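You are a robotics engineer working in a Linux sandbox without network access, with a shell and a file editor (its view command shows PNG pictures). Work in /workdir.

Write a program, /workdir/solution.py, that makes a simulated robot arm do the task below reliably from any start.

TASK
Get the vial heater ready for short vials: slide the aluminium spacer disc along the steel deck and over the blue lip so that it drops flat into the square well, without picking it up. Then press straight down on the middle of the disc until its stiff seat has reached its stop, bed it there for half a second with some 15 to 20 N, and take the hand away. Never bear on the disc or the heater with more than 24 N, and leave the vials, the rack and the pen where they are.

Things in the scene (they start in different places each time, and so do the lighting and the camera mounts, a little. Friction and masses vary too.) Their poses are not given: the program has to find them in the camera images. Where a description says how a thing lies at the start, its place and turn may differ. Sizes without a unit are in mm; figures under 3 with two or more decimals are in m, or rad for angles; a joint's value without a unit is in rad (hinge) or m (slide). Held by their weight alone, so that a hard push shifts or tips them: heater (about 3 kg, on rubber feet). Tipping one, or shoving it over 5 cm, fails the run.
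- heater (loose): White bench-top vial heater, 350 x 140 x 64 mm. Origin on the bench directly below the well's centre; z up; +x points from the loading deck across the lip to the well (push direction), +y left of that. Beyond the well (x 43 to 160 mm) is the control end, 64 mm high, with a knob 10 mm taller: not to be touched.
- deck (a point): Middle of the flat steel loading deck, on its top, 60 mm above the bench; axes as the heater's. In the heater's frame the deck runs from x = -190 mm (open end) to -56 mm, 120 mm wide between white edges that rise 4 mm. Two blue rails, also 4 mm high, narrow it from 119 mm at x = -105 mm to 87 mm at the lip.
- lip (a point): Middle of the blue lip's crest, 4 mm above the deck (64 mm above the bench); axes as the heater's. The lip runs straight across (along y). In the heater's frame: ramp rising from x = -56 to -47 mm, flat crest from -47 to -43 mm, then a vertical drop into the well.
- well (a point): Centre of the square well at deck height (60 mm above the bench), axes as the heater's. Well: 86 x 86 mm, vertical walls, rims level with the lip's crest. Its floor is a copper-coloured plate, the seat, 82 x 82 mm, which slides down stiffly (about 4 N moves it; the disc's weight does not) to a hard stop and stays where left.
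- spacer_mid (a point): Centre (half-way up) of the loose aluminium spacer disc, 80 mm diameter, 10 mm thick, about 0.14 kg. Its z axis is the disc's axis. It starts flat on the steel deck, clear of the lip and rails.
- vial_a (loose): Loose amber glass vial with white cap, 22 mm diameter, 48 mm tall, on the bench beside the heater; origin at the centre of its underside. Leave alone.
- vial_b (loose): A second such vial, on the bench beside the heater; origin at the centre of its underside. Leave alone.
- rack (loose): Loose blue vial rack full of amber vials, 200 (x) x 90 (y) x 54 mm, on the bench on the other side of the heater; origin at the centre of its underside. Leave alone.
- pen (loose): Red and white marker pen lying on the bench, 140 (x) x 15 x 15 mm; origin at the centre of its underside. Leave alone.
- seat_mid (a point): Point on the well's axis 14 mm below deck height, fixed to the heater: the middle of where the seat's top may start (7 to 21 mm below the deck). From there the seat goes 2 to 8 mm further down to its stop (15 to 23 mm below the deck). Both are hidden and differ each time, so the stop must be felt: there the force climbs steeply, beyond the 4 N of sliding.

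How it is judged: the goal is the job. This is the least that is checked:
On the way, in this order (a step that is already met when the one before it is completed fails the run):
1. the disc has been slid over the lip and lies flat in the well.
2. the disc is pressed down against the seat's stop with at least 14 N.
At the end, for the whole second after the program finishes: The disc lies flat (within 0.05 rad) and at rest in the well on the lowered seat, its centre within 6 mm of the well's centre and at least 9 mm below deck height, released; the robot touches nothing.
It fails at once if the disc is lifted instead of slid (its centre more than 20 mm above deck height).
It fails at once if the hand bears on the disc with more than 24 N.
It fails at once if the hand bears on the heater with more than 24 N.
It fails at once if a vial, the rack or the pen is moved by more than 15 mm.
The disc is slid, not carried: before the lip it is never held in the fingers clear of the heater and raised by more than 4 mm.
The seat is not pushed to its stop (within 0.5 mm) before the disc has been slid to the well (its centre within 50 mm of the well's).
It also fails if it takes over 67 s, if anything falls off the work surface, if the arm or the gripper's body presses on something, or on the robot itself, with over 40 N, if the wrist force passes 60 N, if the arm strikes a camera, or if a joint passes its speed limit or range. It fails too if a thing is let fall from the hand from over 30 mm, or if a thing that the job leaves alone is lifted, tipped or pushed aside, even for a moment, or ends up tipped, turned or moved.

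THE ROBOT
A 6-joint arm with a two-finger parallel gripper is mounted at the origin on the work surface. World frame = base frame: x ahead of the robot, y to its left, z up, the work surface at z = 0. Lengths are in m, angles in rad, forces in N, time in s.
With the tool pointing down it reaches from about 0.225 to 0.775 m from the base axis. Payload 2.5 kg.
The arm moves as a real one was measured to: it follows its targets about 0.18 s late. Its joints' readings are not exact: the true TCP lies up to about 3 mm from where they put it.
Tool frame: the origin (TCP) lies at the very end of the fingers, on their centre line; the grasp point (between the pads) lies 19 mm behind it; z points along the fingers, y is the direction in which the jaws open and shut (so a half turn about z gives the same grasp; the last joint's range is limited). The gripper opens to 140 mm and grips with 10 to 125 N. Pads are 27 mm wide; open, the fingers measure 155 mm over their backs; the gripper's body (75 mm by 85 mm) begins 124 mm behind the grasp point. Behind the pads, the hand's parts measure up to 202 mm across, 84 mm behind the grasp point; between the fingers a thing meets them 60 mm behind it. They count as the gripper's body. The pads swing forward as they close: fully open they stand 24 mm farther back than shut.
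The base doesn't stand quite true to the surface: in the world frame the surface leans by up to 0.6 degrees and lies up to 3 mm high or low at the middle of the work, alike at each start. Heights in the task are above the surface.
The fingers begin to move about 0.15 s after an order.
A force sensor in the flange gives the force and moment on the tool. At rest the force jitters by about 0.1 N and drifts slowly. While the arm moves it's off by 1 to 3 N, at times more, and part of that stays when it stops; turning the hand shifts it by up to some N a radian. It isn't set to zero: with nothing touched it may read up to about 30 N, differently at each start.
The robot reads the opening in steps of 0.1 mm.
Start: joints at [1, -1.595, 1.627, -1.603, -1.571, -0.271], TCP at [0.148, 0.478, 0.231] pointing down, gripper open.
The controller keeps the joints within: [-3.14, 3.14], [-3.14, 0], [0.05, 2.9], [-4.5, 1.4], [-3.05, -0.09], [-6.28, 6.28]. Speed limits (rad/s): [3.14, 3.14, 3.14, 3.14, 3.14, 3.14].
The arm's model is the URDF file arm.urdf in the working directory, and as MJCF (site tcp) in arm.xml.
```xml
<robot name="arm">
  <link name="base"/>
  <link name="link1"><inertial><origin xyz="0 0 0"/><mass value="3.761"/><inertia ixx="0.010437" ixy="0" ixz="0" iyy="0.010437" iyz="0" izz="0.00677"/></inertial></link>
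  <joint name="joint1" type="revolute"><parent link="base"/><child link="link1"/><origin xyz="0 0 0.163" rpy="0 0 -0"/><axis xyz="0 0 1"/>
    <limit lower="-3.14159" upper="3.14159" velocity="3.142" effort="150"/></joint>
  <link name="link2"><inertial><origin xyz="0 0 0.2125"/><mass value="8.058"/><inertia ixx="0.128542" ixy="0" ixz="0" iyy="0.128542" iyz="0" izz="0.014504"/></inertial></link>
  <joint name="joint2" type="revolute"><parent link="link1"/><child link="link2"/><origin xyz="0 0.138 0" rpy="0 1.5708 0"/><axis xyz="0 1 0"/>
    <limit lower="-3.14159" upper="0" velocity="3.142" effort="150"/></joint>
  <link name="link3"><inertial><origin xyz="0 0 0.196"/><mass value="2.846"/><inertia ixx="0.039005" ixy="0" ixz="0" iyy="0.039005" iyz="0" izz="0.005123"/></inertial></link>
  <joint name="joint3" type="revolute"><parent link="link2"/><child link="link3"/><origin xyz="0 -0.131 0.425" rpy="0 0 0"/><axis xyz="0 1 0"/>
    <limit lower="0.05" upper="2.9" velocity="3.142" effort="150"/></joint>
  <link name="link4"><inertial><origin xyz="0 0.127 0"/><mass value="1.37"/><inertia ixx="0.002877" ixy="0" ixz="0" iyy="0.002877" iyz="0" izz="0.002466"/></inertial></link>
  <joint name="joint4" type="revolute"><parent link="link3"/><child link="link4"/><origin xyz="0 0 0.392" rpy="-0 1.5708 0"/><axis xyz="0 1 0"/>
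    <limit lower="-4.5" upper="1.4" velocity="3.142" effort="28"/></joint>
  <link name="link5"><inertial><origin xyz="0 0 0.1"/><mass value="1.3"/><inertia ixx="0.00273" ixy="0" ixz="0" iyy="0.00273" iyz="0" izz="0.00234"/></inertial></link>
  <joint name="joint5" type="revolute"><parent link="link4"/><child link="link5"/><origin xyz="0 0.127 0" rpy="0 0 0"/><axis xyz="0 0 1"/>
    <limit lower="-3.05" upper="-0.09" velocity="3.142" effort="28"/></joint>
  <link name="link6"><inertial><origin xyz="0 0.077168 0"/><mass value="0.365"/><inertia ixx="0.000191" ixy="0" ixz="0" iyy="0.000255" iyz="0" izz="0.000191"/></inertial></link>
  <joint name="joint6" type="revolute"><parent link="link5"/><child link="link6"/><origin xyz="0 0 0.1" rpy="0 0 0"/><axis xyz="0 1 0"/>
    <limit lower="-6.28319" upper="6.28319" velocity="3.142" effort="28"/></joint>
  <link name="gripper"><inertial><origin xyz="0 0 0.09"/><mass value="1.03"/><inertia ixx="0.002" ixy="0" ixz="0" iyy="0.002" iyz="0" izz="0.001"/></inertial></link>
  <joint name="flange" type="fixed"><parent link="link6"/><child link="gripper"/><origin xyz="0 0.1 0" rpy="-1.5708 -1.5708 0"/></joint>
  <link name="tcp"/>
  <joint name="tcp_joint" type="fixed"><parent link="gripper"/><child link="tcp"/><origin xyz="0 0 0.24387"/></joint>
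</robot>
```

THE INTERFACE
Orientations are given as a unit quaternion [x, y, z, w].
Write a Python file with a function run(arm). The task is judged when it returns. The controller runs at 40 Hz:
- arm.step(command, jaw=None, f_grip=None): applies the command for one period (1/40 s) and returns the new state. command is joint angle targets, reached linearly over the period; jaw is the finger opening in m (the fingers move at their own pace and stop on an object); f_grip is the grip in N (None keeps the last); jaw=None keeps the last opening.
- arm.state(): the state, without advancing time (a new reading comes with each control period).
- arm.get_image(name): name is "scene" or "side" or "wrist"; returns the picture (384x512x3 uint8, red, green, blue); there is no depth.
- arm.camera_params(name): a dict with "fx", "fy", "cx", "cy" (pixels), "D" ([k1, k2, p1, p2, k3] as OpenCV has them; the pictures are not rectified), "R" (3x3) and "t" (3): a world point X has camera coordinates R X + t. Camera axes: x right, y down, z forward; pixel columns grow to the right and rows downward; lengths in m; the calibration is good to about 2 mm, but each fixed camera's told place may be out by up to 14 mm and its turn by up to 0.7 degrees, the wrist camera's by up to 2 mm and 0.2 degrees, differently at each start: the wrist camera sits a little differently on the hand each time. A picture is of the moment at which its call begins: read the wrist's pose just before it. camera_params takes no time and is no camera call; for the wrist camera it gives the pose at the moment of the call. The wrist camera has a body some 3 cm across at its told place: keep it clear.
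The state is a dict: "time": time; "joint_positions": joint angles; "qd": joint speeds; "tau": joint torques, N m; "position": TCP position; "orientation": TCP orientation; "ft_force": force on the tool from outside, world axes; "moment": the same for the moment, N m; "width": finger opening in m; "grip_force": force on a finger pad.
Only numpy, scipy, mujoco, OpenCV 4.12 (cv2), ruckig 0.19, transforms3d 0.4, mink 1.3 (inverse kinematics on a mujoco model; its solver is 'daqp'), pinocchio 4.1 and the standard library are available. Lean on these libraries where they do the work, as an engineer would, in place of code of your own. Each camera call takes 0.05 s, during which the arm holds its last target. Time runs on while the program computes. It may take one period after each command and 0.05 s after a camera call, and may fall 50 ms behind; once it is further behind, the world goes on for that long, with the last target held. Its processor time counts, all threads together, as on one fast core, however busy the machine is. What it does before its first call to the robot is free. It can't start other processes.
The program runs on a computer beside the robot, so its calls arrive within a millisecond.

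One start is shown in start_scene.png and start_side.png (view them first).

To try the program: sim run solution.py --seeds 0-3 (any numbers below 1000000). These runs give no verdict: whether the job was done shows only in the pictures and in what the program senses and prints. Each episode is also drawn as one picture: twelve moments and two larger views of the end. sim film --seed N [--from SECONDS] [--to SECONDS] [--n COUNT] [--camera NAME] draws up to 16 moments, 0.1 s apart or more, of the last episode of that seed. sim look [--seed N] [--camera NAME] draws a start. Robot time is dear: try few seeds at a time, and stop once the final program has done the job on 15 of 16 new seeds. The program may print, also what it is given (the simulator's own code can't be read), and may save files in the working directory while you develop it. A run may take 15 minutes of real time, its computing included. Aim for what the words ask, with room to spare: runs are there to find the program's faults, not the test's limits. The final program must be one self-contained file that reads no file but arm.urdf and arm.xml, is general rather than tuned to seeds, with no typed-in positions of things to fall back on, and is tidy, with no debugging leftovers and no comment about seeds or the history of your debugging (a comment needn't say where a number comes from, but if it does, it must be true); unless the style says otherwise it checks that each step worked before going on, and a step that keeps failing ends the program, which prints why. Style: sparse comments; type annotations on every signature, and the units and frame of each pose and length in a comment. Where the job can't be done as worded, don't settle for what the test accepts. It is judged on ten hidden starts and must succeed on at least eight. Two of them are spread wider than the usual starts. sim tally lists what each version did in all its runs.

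View /workdir/start_scene.png

View /workdir/start_side.png

```bash
cd /workdir; ls -la; cat arm.xml; sim --help; sim run --help; sim look --help; sim film --help; nproc
```

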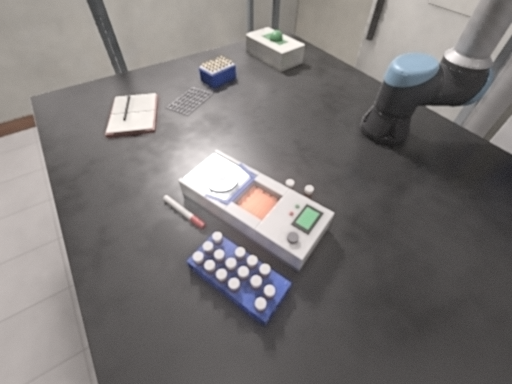

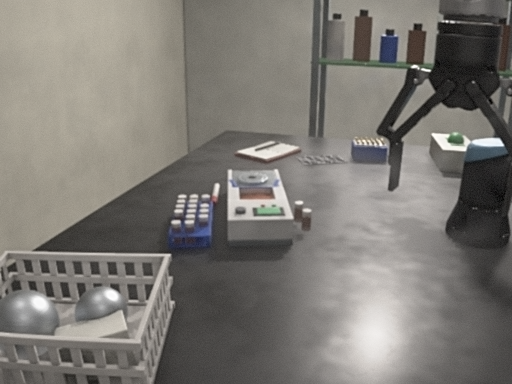

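```text
total 524
drwxr-xr-x  3 agent agent   4096 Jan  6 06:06 .
drwxr-xr-x 23 root  root    4096 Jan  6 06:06 ..
-rw-r--r--  1 agent agent   2854 Jan  1  1970 arm.urdf
-rw-r--r--  1 agent agent   1910 Jan  1  1970 arm.xml
drwxr-xr-x  2 agent agent   4096 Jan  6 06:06 pics
-rw-r--r--  1 agent agent 241783 Jan  1  1970 start_scene.png
-rw-r--r--  1 agent agent 268719 Jan  1  1970 start_side.png
<mujoco model="arm">
  <compiler angle="radian" eulerseq="XYZ"/>
  <worldbody>
    <body name="link1" pos="0 0 0.163" euler="0 0 -0">
      <joint name="joint1" axis="0 0 1" range="-3.14159 3.14159" armature="2.92"/>
      <inertial pos="0 0 0" mass="3.761" fullinertia="0.010437 0.010437 0.00677 0 0 0"/>
      <body name="link2" pos="0 0.138 0" euler="0 1.5708 0">
        <joint name="joint2" axis="0 1 0" range="-3.14159 0" armature="2.93"/>
        <inertial pos="0 0 0.2125" mass="8.058" fullinertia="0.128542 0.128542 0.014504 0 0 0"/>
        <body name="link3" pos="0 -0.131 0.425" euler="0 0 0">
          <joint name="joint3" axis="0 1 0" range="0.05 2.9" armature="2.59"/>
          <inertial pos="0 0 0.196" mass="2.846" fullinertia="0.039005 0.039005 0.005123 0 0 0"/>
          <body name="link4" pos="0 0 0.392" euler="-0 1.5708 0">
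            <joint name="joint4" axis="0 1 0" range="-4.5 1.4" armature="0.304"/>
            <inertial pos="0 0.127 0" mass="1.37" fullinertia="0.002877 0.002877 0.002466 0 0 0"/>
            <body name="link5" pos="0 0.127 0" euler="0 0 0">
              <joint name="joint5" axis="0 0 1" range="-3.05 -0.09" armature="0.299"/>
              <inertial pos="0 0 0.1" mass="1.3" fullinertia="0.00273 0.00273 0.00234 0 0 0"/>
              <body name="link6" pos="0 0 0.1" euler="0 0 0">
                <joint name="joint6" axis="0 1 0" range="-6.28319 6.28319" armature="0.292"/>
                <inertial pos="0 0.077168 0" mass="0.365" fullinertia="0.000191 0.000255 0.000191 0 0 0"/>
                <body name="gripper" pos="0 0.1 0" euler="-1.5708 -1.5708 0">
                  <inertial pos="0 0 0.090" mass="1.03" diaginertia="0.002 0.002 0.001"/>
                  <site name="tcp" pos="0 0 0.24387"/>
                </body>
              </body>
            </body>
          </body>
        </body>
      </body>
    </body>
  </worldbody>
</mujoco>usage: sim [-h] {run,look,film,tally} ...

positional arguments:
  {run,look,film,tally}

options:
  -h, --help            show this help message and exit
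usage: sim run [-h] [--seeds SEEDS] [--film] program

positional arguments:
  program

options:
  -h, --help     show this help message and exit
  --seeds SEEDS
  --film
usage: sim look [-h] [--seed SEED] [--camera CAMERA]

options:
  -h, --help       show this help message and exit
  --seed SEED
  --camera CAMERA
usage: sim film [-h] [--seed SEED] [--from START] [--to STOP] [--n N]
                [--camera CAMERA]

options:
  -h, --help       show this help message and exit
  --seed SEED
  --from START
  --to STOP
  --n N
  --camera CAMERA
4
```

```bash
cd /workdir; for s in 0 1 2 3 4 5; do sim look --seed $s --camera scene; done; sim look --seed 0 --camera wrist; sim look --seed 0; ls pics; sim tally
```

```text
picture: /workdir/pics/look_1.png
picture: /workdir/pics/look_2.png
picture: /workdir/pics/look_3.png
picture: /workdir/pics/look_4.png
picture: /workdir/pics/look_5.png
picture: /workdir/pics/look_6.png
picture: /workdir/pics/look_7.png
picture: /workdir/pics/look_8.png
look_1.png
look_2.png
look_3.png
look_4.png
look_5.png
look_6.png
look_7.png
look_8.png
no runs yet
```

```bash
cd /workdir; python3 -c "
import cv2,numpy as np
im=[cv2.imread(f'pics/look_{i}.png') for i in range(1,9)]
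print([i.shape for i in im])
im=[cv2.resize(i,(512,384)) for i in im]+[np.zeros((384,512,3),np.uint8)]
cv2.imwrite('m.png',np.vstack([np.hstack(im[i:i+3]) for i in (0,3,6)]))"
```

View /workdir/m.png

```text
[(384, 512, 3), (384, 512, 3), (384, 512, 3), (384, 512, 3), (384, 512, 3), (384, 512, 3), (384, 512, 3), (384, 512, 3)]
```

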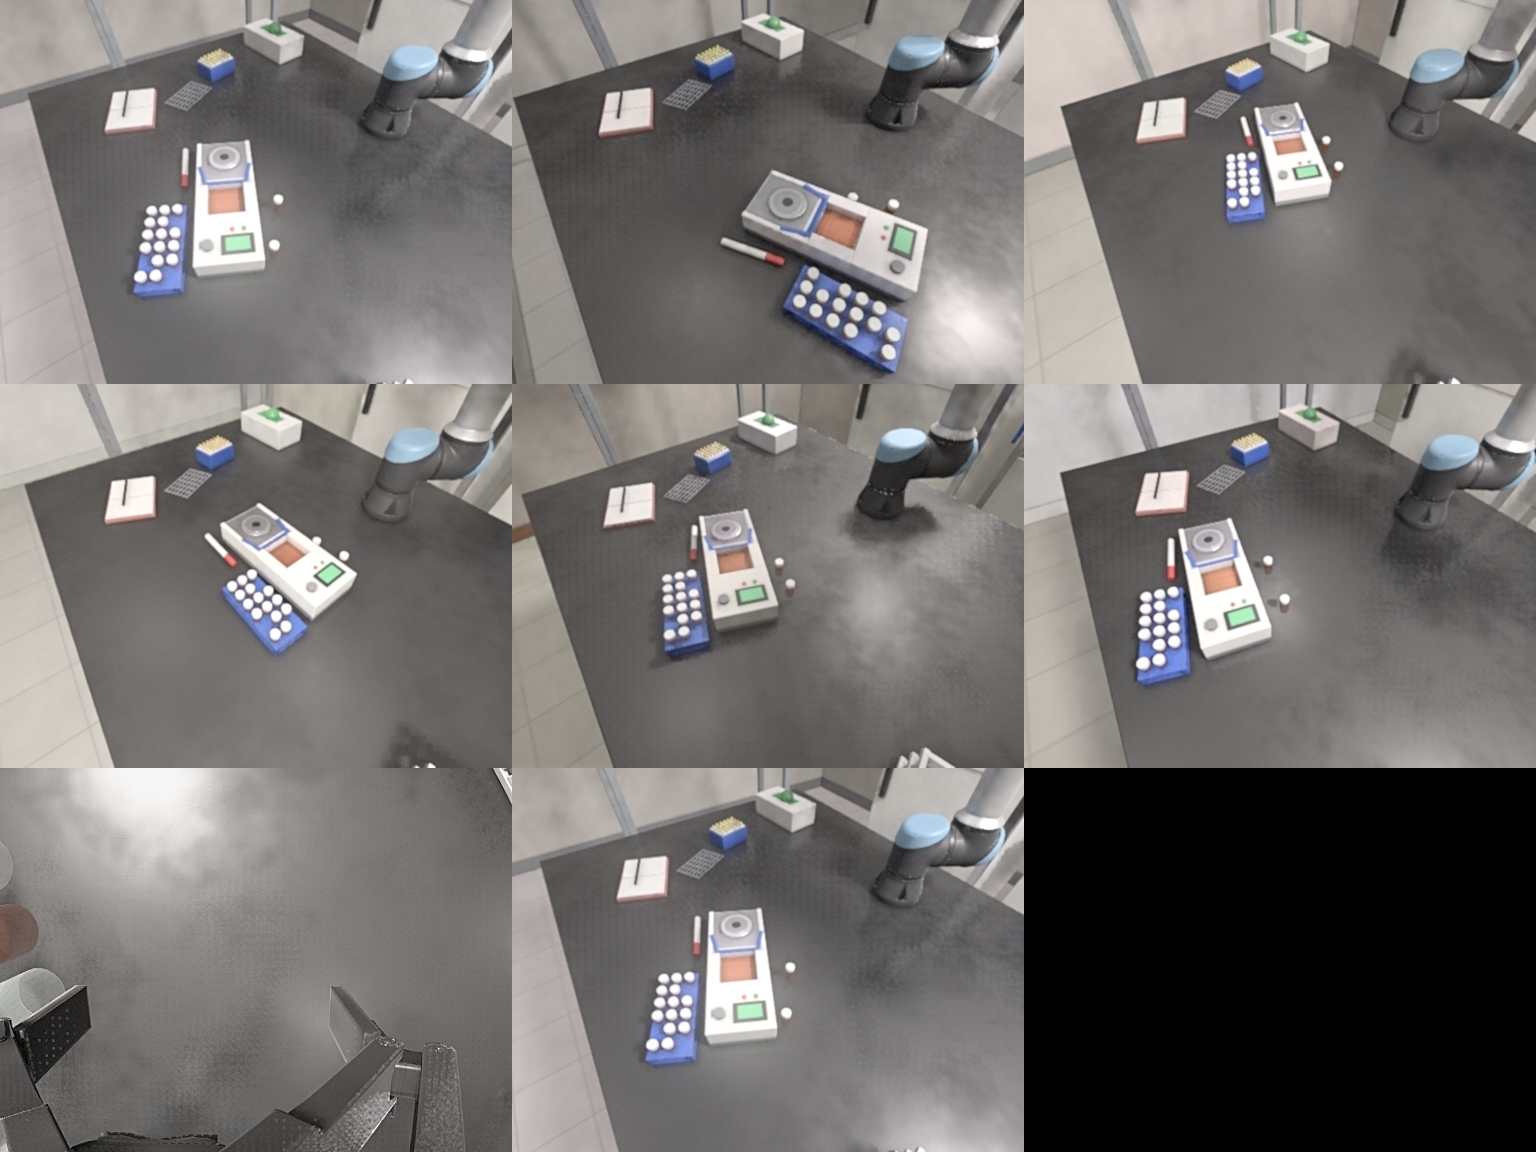

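```bash
cd /workdir; mkdir -p d; cat > probe0.py <<'E'
import numpy as np, pickle, time, os
def run(arm):
    s=arm.state(); print(s)
    D={'s':s}
    for n in ('scene','side','wrist'):
        p=arm.camera_params(n); D[n]=(p,arm.get_image(n)); 
        R=np.array(p['R']);t=np.array(p['t']); print(n,p,-R.T@t)
    k=len(os.listdir('d'))
    pickle.dump(D,open(f'd/p0_{k}.pkl','wb'))
E
sim run probe0.py --seeds 0-1; ls d
```

```text
seed 0: ran (1.45 s)
  peaks (forces smoothed over 0.04 s; joint_speed as a share of its limit): {'wrist_N': 0.02, 'joint_speed': 0.0}
  printed:
    {'time': 0.0, 'joint_positions': array([ 0.999696, -1.5945  ,  1.627212, -1.6035  , -1.5708  , -0.27132 ]), 'qd': array([ 0.00048953, -0.00048707, -0.00128166,  0.00014045, -0.00140198,
            0.00038023]), 'tau': array([ 3.56765512e-02, -2.24644839e+01, -2.37109659e+01, -2.64851962e+00,
            7.43571089e-03,  3.27420662e-03]), 'position': array([0.14766053, 0.47770357, 0.23119296]), 'orientation': array([ 8.04770258e-01,  5.93586414e-01, -3.23615324e-06,  3.19910916e-06]), 'ft_force': array([  8.84056425,  16.95374542, -28.39511013]), 'moment': array([ 0.42621038, -0.53248349, -0.18453952]), 'grip_force': 0.0, 'width': 0.140008}
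    scene {'fx': 273.90133759341404, 'fy': 273.90133759341404, 'cx': 256.1588330931123, 'cy': 189.924493763071, 'D': array([-0.00411976,  0.        ,  0.        ,  0.        ,  0.        ]), 'R': array([[-0.82682   ,  0.56237025,  0.01041039],
           [ 0.43871203,  0.65637432, -0.61376258],
           [-0.35199493, -0.50290402, -0.78942201]]), 't': array([ 0.40808839, -0.20844456,  0.90625775])} [0.74786092 0.36308155 0.58323598]
    side {'fx': 460.3660456125631, 'fy': 460.3660456125631, 'cx': 255.08188978731886, 'cy': 191.01303011808963, 'D': array([-0.15643873,  0.        ,  0.        ,  0.        ,  0.        ]), 'R': array([[-0.95528225, -0.29486869,  0.02209696],
           [-0.11701242,  0.30833789, -0.94405288],
           [ 0.27155831, -0.90442258, -0.32905301]]), 't': array([0.51790062, 0.10883517, 1.04301133])} [0.22423794 1.06247767 0.43450814]
    wrist {'fx': 368.03254279145887, 'fy': 368.03254279145887, 'cx': 249.08642964813131, 'cy': 188.27802064133328, 'D': array([-0.11070494,  0.        ,  0.        ,  0.        ,  0.        ]), 'R': array([[ 0.95547101, -0.29508148, -0.00143494],
           [-0.28728213, -0.93130566,  0.22391681],
           [-0.06741007, -0.21353379, -0.9746072 ]]), 't': array([-0.02313171,  0.45769551,  0.57268384])} [0.19219407 0.54171603 0.45562289]
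seed 1: ran (1.45 s)
  peaks (forces smoothed over 0.04 s; joint_speed as a share of its limit): {'wrist_N': 0.02, 'joint_speed': 0.0}
  printed:
    {'time': 0.0, 'joint_positions': array([ 0.999696, -1.5945  ,  1.6272  , -1.603512, -1.5708  , -0.271296]), 'qd': array([-6.69999136e-05, -9.47605158e-05, -1.16296656e-03,  4.41900756e-04,
            1.46666534e-04,  1.08244548e-03]), 'tau': array([ 3.74522270e-02, -2.24752214e+01, -2.37069132e+01, -2.64730359e+00,
            1.64841598e-02,  7.62412681e-03]), 'position': array([0.14766507, 0.47771064, 0.23120006]), 'orientation': array([ 8.04777381e-01,  5.93576757e-01,  7.97679341e-06, -1.07527458e-06]), 'ft_force': array([  2.51424496, -16.18946472,  -7.32279068]), 'moment': array([-0.17755152,  0.06032883, -0.18447246]), 'grip_force': 0.0, 'width': 0.140008}
    scene {'fx': 273.90133759341404, 'fy': 273.90133759341404, 'cx': 256.1588330931123, 'cy': 189.924493763071, 'D': array([-0.00411976,  0.        ,  0.        ,  0.        ,  0.        ]), 'R': array([[-0.7974365 ,  0.60339703,  0.00265648],
           [ 0.47423463,  0.62944824, -0.61554564],
           [-0.37309053, -0.48959876, -0.78809677]]), 't': array([ 0.3941769 , -0.24119137,  0.87343108])} [0.75458121 0.34160309 0.53883679]
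    side {'fx': 460.3660456125631, 'fy': 460.3660456125631, 'cx': 255.08188978731886, 'cy': 191.01303011808963, 'D': array([-0.15643873,  0.        ,  0.        ,  0.        ,  0.        ]), 'R': array([[-0.96124404, -0.27508373, -0.01840778],
           [-0.07480811,  0.32450462, -0.94292126],
           [ 0.2653557 , -0.90500039, -0.33250662]]), 't': array([0.51937207, 0.09262408, 1.06469967])} [0.22364821 1.07636748 0.4509174 ]
    wrist {'fx': 368.03254279145887, 'fy': 368.03254279145887, 'cx': 249.08642964813131, 'cy': 188.27802064133328, 'D': array([-0.11070494,  0.        ,  0.        ,  0.        ,  0.        ]), 'R': array([[ 0.95547101, -0.29508148, -0.00143494],
           [-0.28728213, -0.93130566,  0.22391681],
           [-0.06741007, -0.21353379, -0.9746072 ]]), 't': array([-0.02313284,  0.45769495,  0.57268556])} [0.19219511 0.54171554 0.45562469]
2 run
p0_0.pkl
p0_1.pkl
```

```bash
cd /workdir; cat > t0.py <<'E'
import pickle,cv2,numpy as np
out=[]
for k in (0,1):
    D=pickle.load(open(f'd/p0_{k}.pkl','rb')); p,im=D['scene']
    K=np.array([[p['fx'],0,p['cx']],[0,p['fy'],p['cy']],[0,0,1]])
    xs,ys=np.meshgrid(np.arange(.15,.85,.001),np.arange(.45,-.45,-.001))
    X=np.stack([xs,ys,0*xs+.064],-1).reshape(-1,3)
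    uv=cv2.projectPoints(X,cv2.Rodrigues(p['R'])[0],p['t'],K,p['D'])[0].reshape(*xs.shape,2).astype('f4')
    out.append(cv2.remap(im,uv[...,0],uv[...,1],cv2.INTER_CUBIC))
cv2.imwrite('m.png',np.hstack(out)[...,::-1])
E
python3 t0.py; python3 -c "import mink,ruckig;print(dir(mink))"
```

View /workdir/m.png

```text
['AxisAlignTask', 'CollisionAvoidanceLimit', 'ComTask', 'Configuration', 'ConfigurationLimit', 'Constraint', 'DampingTask', 'DofFreezingTask', 'EqualityConstraintTask', 'FRAME_TO_ENUM', 'FRAME_TO_JAC_FUNC', 'FRAME_TO_POS_ATTR', 'FRAME_TO_XMAT_ATTR', 'FrameTask', 'FreeJointVelocityLimit', 'IntegrationTimestepNotSet', 'InvalidConstraint', 'InvalidDamping', 'InvalidFrame', 'InvalidGain', 'InvalidKeyframe', 'InvalidMocapBody', 'InvalidTarget', 'KineticEnergyRegularizationTask', 'Limit', 'LimitDefinitionError', 'LookAtTask', 'MatrixLieGroup', 'MinkError', 'NoSolutionFound', 'NotWithinConfigurationLimits', 'Objective', 'PostureTask', 'RelativeFrameTask', 'SE3', 'SO3', 'SUPPORTED_FRAMES', 'TargetNotSet', 'Task', 'TaskDefinitionError', 'UnsupportedFrame', 'VelocityLimit', '__builtins__', '__cached__', '__doc__', '__file__', '__loader__', '__name__', '__package__', '__path__', '__spec__', 'build_ik', 'configuration', 'constants', 'custom_configuration_vector', 'exceptions', 'get_body_geom_ids', 'get_body_joint_ids', 'get_freejoint_dims', 'get_subtree_body_ids', 'get_subtree_geom_ids', 'get_subtree_joint_ids', 'lie', 'limits', 'move_mocap_to_frame', 'solve_ik', 'tasks', 'utils']
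```

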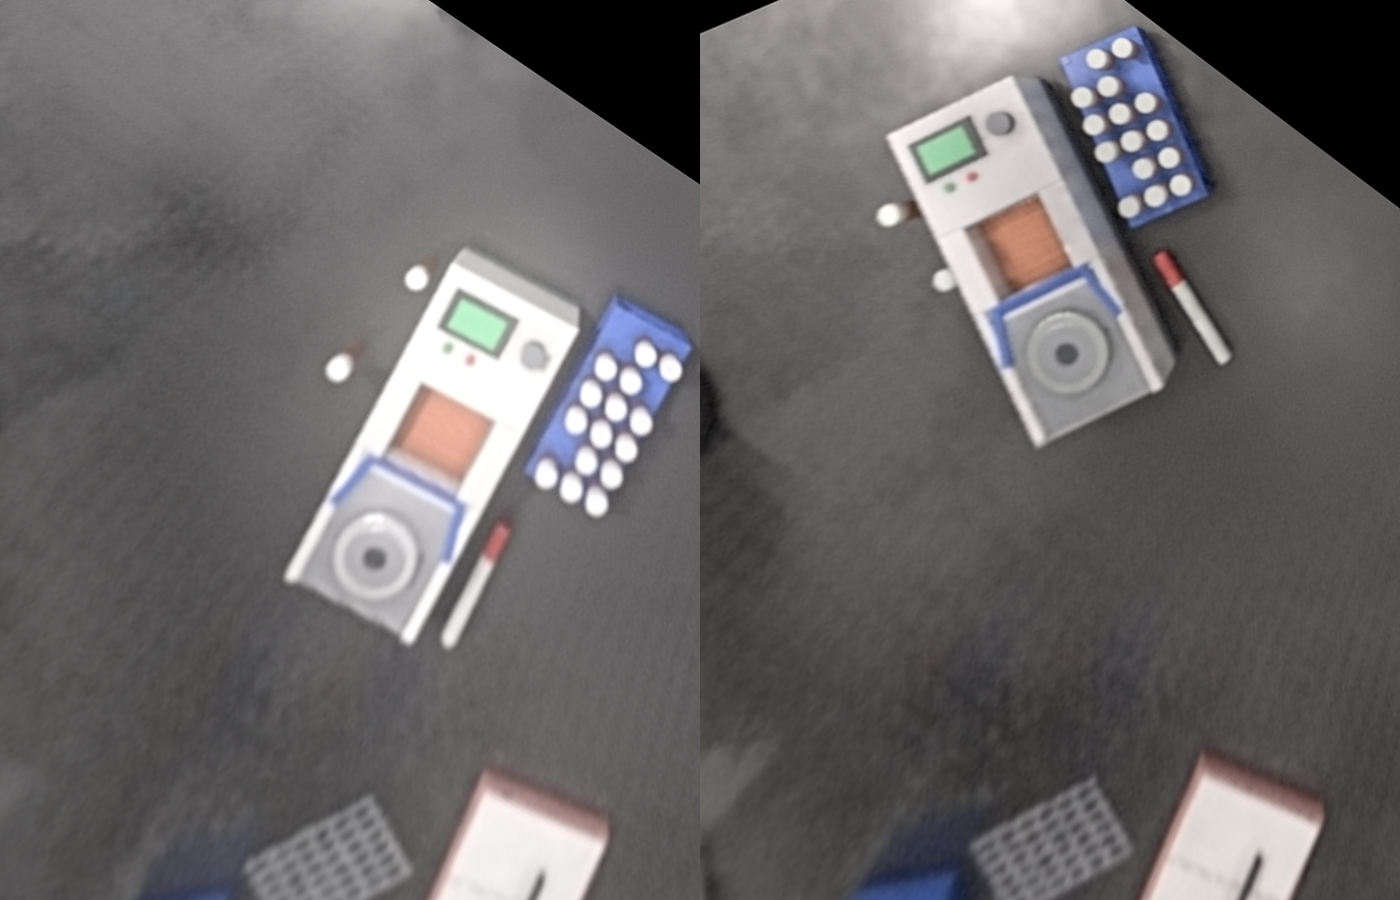

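```bash
cd /workdir; cat > base.py <<'E'
import numpy as np, cv2, mink, mujoco, ruckig, pickle, os
from scipy.spatial.transform import Rotation
DT=1/40
def project(cam,X):
    c=X@cam['R'].T+cam['t']; n=c[...,:2]/c[...,2:]; r2=(n*n).sum(-1,keepdims=True)
    return n*(1+cam['D'][0]*r2)*[cam['fx'],cam['fy']]+[cam['cx'],cam['cy']]
def backproject(cam,uv,z):
    K=np.array([[cam['fx'],0,cam['cx']],[0,cam['fy'],cam['cy']],[0,0,1]])
    n=cv2.undistortPoints(np.asarray(uv,float).reshape(-1,1,2),K,cam['D']).reshape(-1,2)
    d=np.c_[n,np.ones(len(n))]@cam['R']; o=-cam['R'].T@cam['t']
    return o+d*((z-o[2])/d[:,2:])
def blobs(cam,mask,z):
    out=[]
    for c in cv2.findContours(mask.astype('u1'),cv2.RETR_EXTERNAL,cv2.CHAIN_APPROX_NONE)[0]:
        if len(c)<12: continue
        m=cv2.moments((backproject(cam,c,z)[:,:2]*1e3).astype('f4'))
        if m['m00']>0: out.append((np.array([m['m10'],m['m01']])/m['m00']/1e3,m['m00']))
    return out
def coarse(cam,im):
    r,g,b=np.moveaxis(cv2.GaussianBlur(im,(3,3),0).astype('f4'),-1,0)
    cop=blobs(cam,(r-b>.2*r)&(r-g>.13*r)&(r>70),.05)
    grn=blobs(cam,(g-r>.12*g)&(g-b>.08*g)&(g>70),.064)
    best=None
    for c,a in cop:
        for d,e in grn:
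            cost=((np.linalg.norm(d-c)-.122)/.015)**2+(np.log(a/5000)/.5)**2+(np.log(e/1600)/.5)**2
            if best is None or cost<best[0]: best=(cost,c,d,a,e)
    print(best); _,c,d,_,_=best
    return np.r_[c,np.arctan2(*(d-c)[::-1])-np.arctan2(20,120)]
def down(yaw): return Rotation.from_euler('xz',[np.pi,yaw]).as_matrix()
def w(h,x,y,z):
    c,s=np.cos(h[2]),np.sin(h[2]); return np.array([h[0]+c*x-s*y,h[1]+s*x+c*y,z])
class R:
    def __init__(s,arm):
        s.arm=arm; s.cfg=mink.Configuration(mujoco.MjModel.from_xml_path('arm.xml'))
        s.task=mink.FrameTask('tcp','site',1.,1.)
        st=arm.state(); s.cfg.update(st['joint_positions']); M=Rotation.from_quat(st['orientation']).as_matrix()
        s.p=np.r_[st['position'],np.arctan2(M[1,0],M[0,0])]; s.log=[]; s.tag=''
    def step(s,p,**k):
        s.p=np.array(p); s.task.set_target(mink.SE3.from_rotation_and_translation(mink.SO3.from_matrix(down(p[3])),s.p[:3]))
        for _ in range(2): s.cfg.integrate_inplace(mink.solve_ik(s.cfg,[s.task],1.,'daqp',damping=1e-9),1.)
        st=s.arm.step(s.cfg.q,**k); s.log.append((s.tag,s.p.copy(),st)); return st
    def move(s,p,v=.25,a=.6,**k):
        i=ruckig.InputParameter(4); i.current_position=s.p; i.target_position=list(p)
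        i.max_velocity=[v]*3+[1]; i.max_acceleration=[a]*3+[2]; i.max_jerk=[a*6]*3+[10]; i.synchronization=ruckig.Synchronization.Phase
        T=ruckig.Trajectory(4); ruckig.Ruckig(4).calculate(i,T)
        for t in np.arange(DT,T.duration+DT,DT): s.step(T.at_time(min(t,T.duration))[0],**k)
    def wait(s,t,**k):
        return np.mean([s.step(s.p,**k)['ft_force'] for _ in range(round(t/DT))],0)
    def snap(s,n='wrist'):
        return s.arm.camera_params(n),s.arm.get_image(n),s.arm.state()
E
cat > p1body.py <<'E'
def run(arm):
    r=R(arm); D={}
    D['scene']=r.snap('scene'); h=coarse(*D['scene'][:2]); print(h); D['h']=h
    r.move(np.r_[w(h,-.1,0,.2),h[2]])
    r.move(np.r_[w(h,-.1,0,.12),h[2]]); r.wait(.6); D['a']=r.snap()
    r.move(np.r_[w(h,-.1,0,.12),h[2]],jaw=.03,f_grip=30); r.wait(1.5,jaw=.03,f_grip=30); D['b']=r.snap()
    r.wait(1,jaw=0); D['c']=r.snap()
    r.move(np.r_[w(h,-.13,0,.085),h[2]]); r.wait(.4); r.tag='touch'
    for i in range(20): r.step(r.p-[0,0,.003*DT,0])
    f0=np.mean([l[2]['ft_force'] for l in r.log[-8:]],0)
    for i in range(400):
        st=r.step(r.p-[0,0,.003*DT,0])
        if st['ft_force'][2]-f0[2]>2.5: break
    r.wait(1); D['d']=r.snap()
    r.move(r.p+[0,0,.02,0]); r.wait(.5)
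    D['log']=r.log
    pickle.dump(D,open(f'd/p1_{len(os.listdir("d"))}.pkl','wb'))
E
cat base.py p1body.py > probe1.py; sim run probe1.py --seeds 0-1; ls d
```

```text
seed 0: ran (15.95 s)
  peaks (forces smoothed over 0.04 s; joint_speed as a share of its limit): {'wrist_N': 8.48, 'joint_speed': 0.25}
  printed:
    (np.float64(0.04524833971268894), array([0.5878288 , 0.00749834]), array([0.62662749, 0.12609399]), 5113.610546837368, 1677.097786103608)
    [0.5878288  0.00749834 1.08947145]
seed 1: ran (15.37 s)
  peaks (forces smoothed over 0.04 s; joint_speed as a share of its limit): {'wrist_N': 7.24, 'joint_speed': 0.42}
  printed:
    (np.float64(0.09969633505745482), array([0.46428127, 0.20205138]), array([0.39605641, 0.29982375]), 5589.771388514433, 1703.4014086923562)
    [0.46428127 0.20205138 2.01489074]
seed 0 drawn, picture: /workdir/pics/film_4_0.png
seed 1 drawn, picture: /workdir/pics/film_4_1.png
2 run
p0_0.pkl
p0_1.pkl
p1_2.pkl
p1_3.pkl
```

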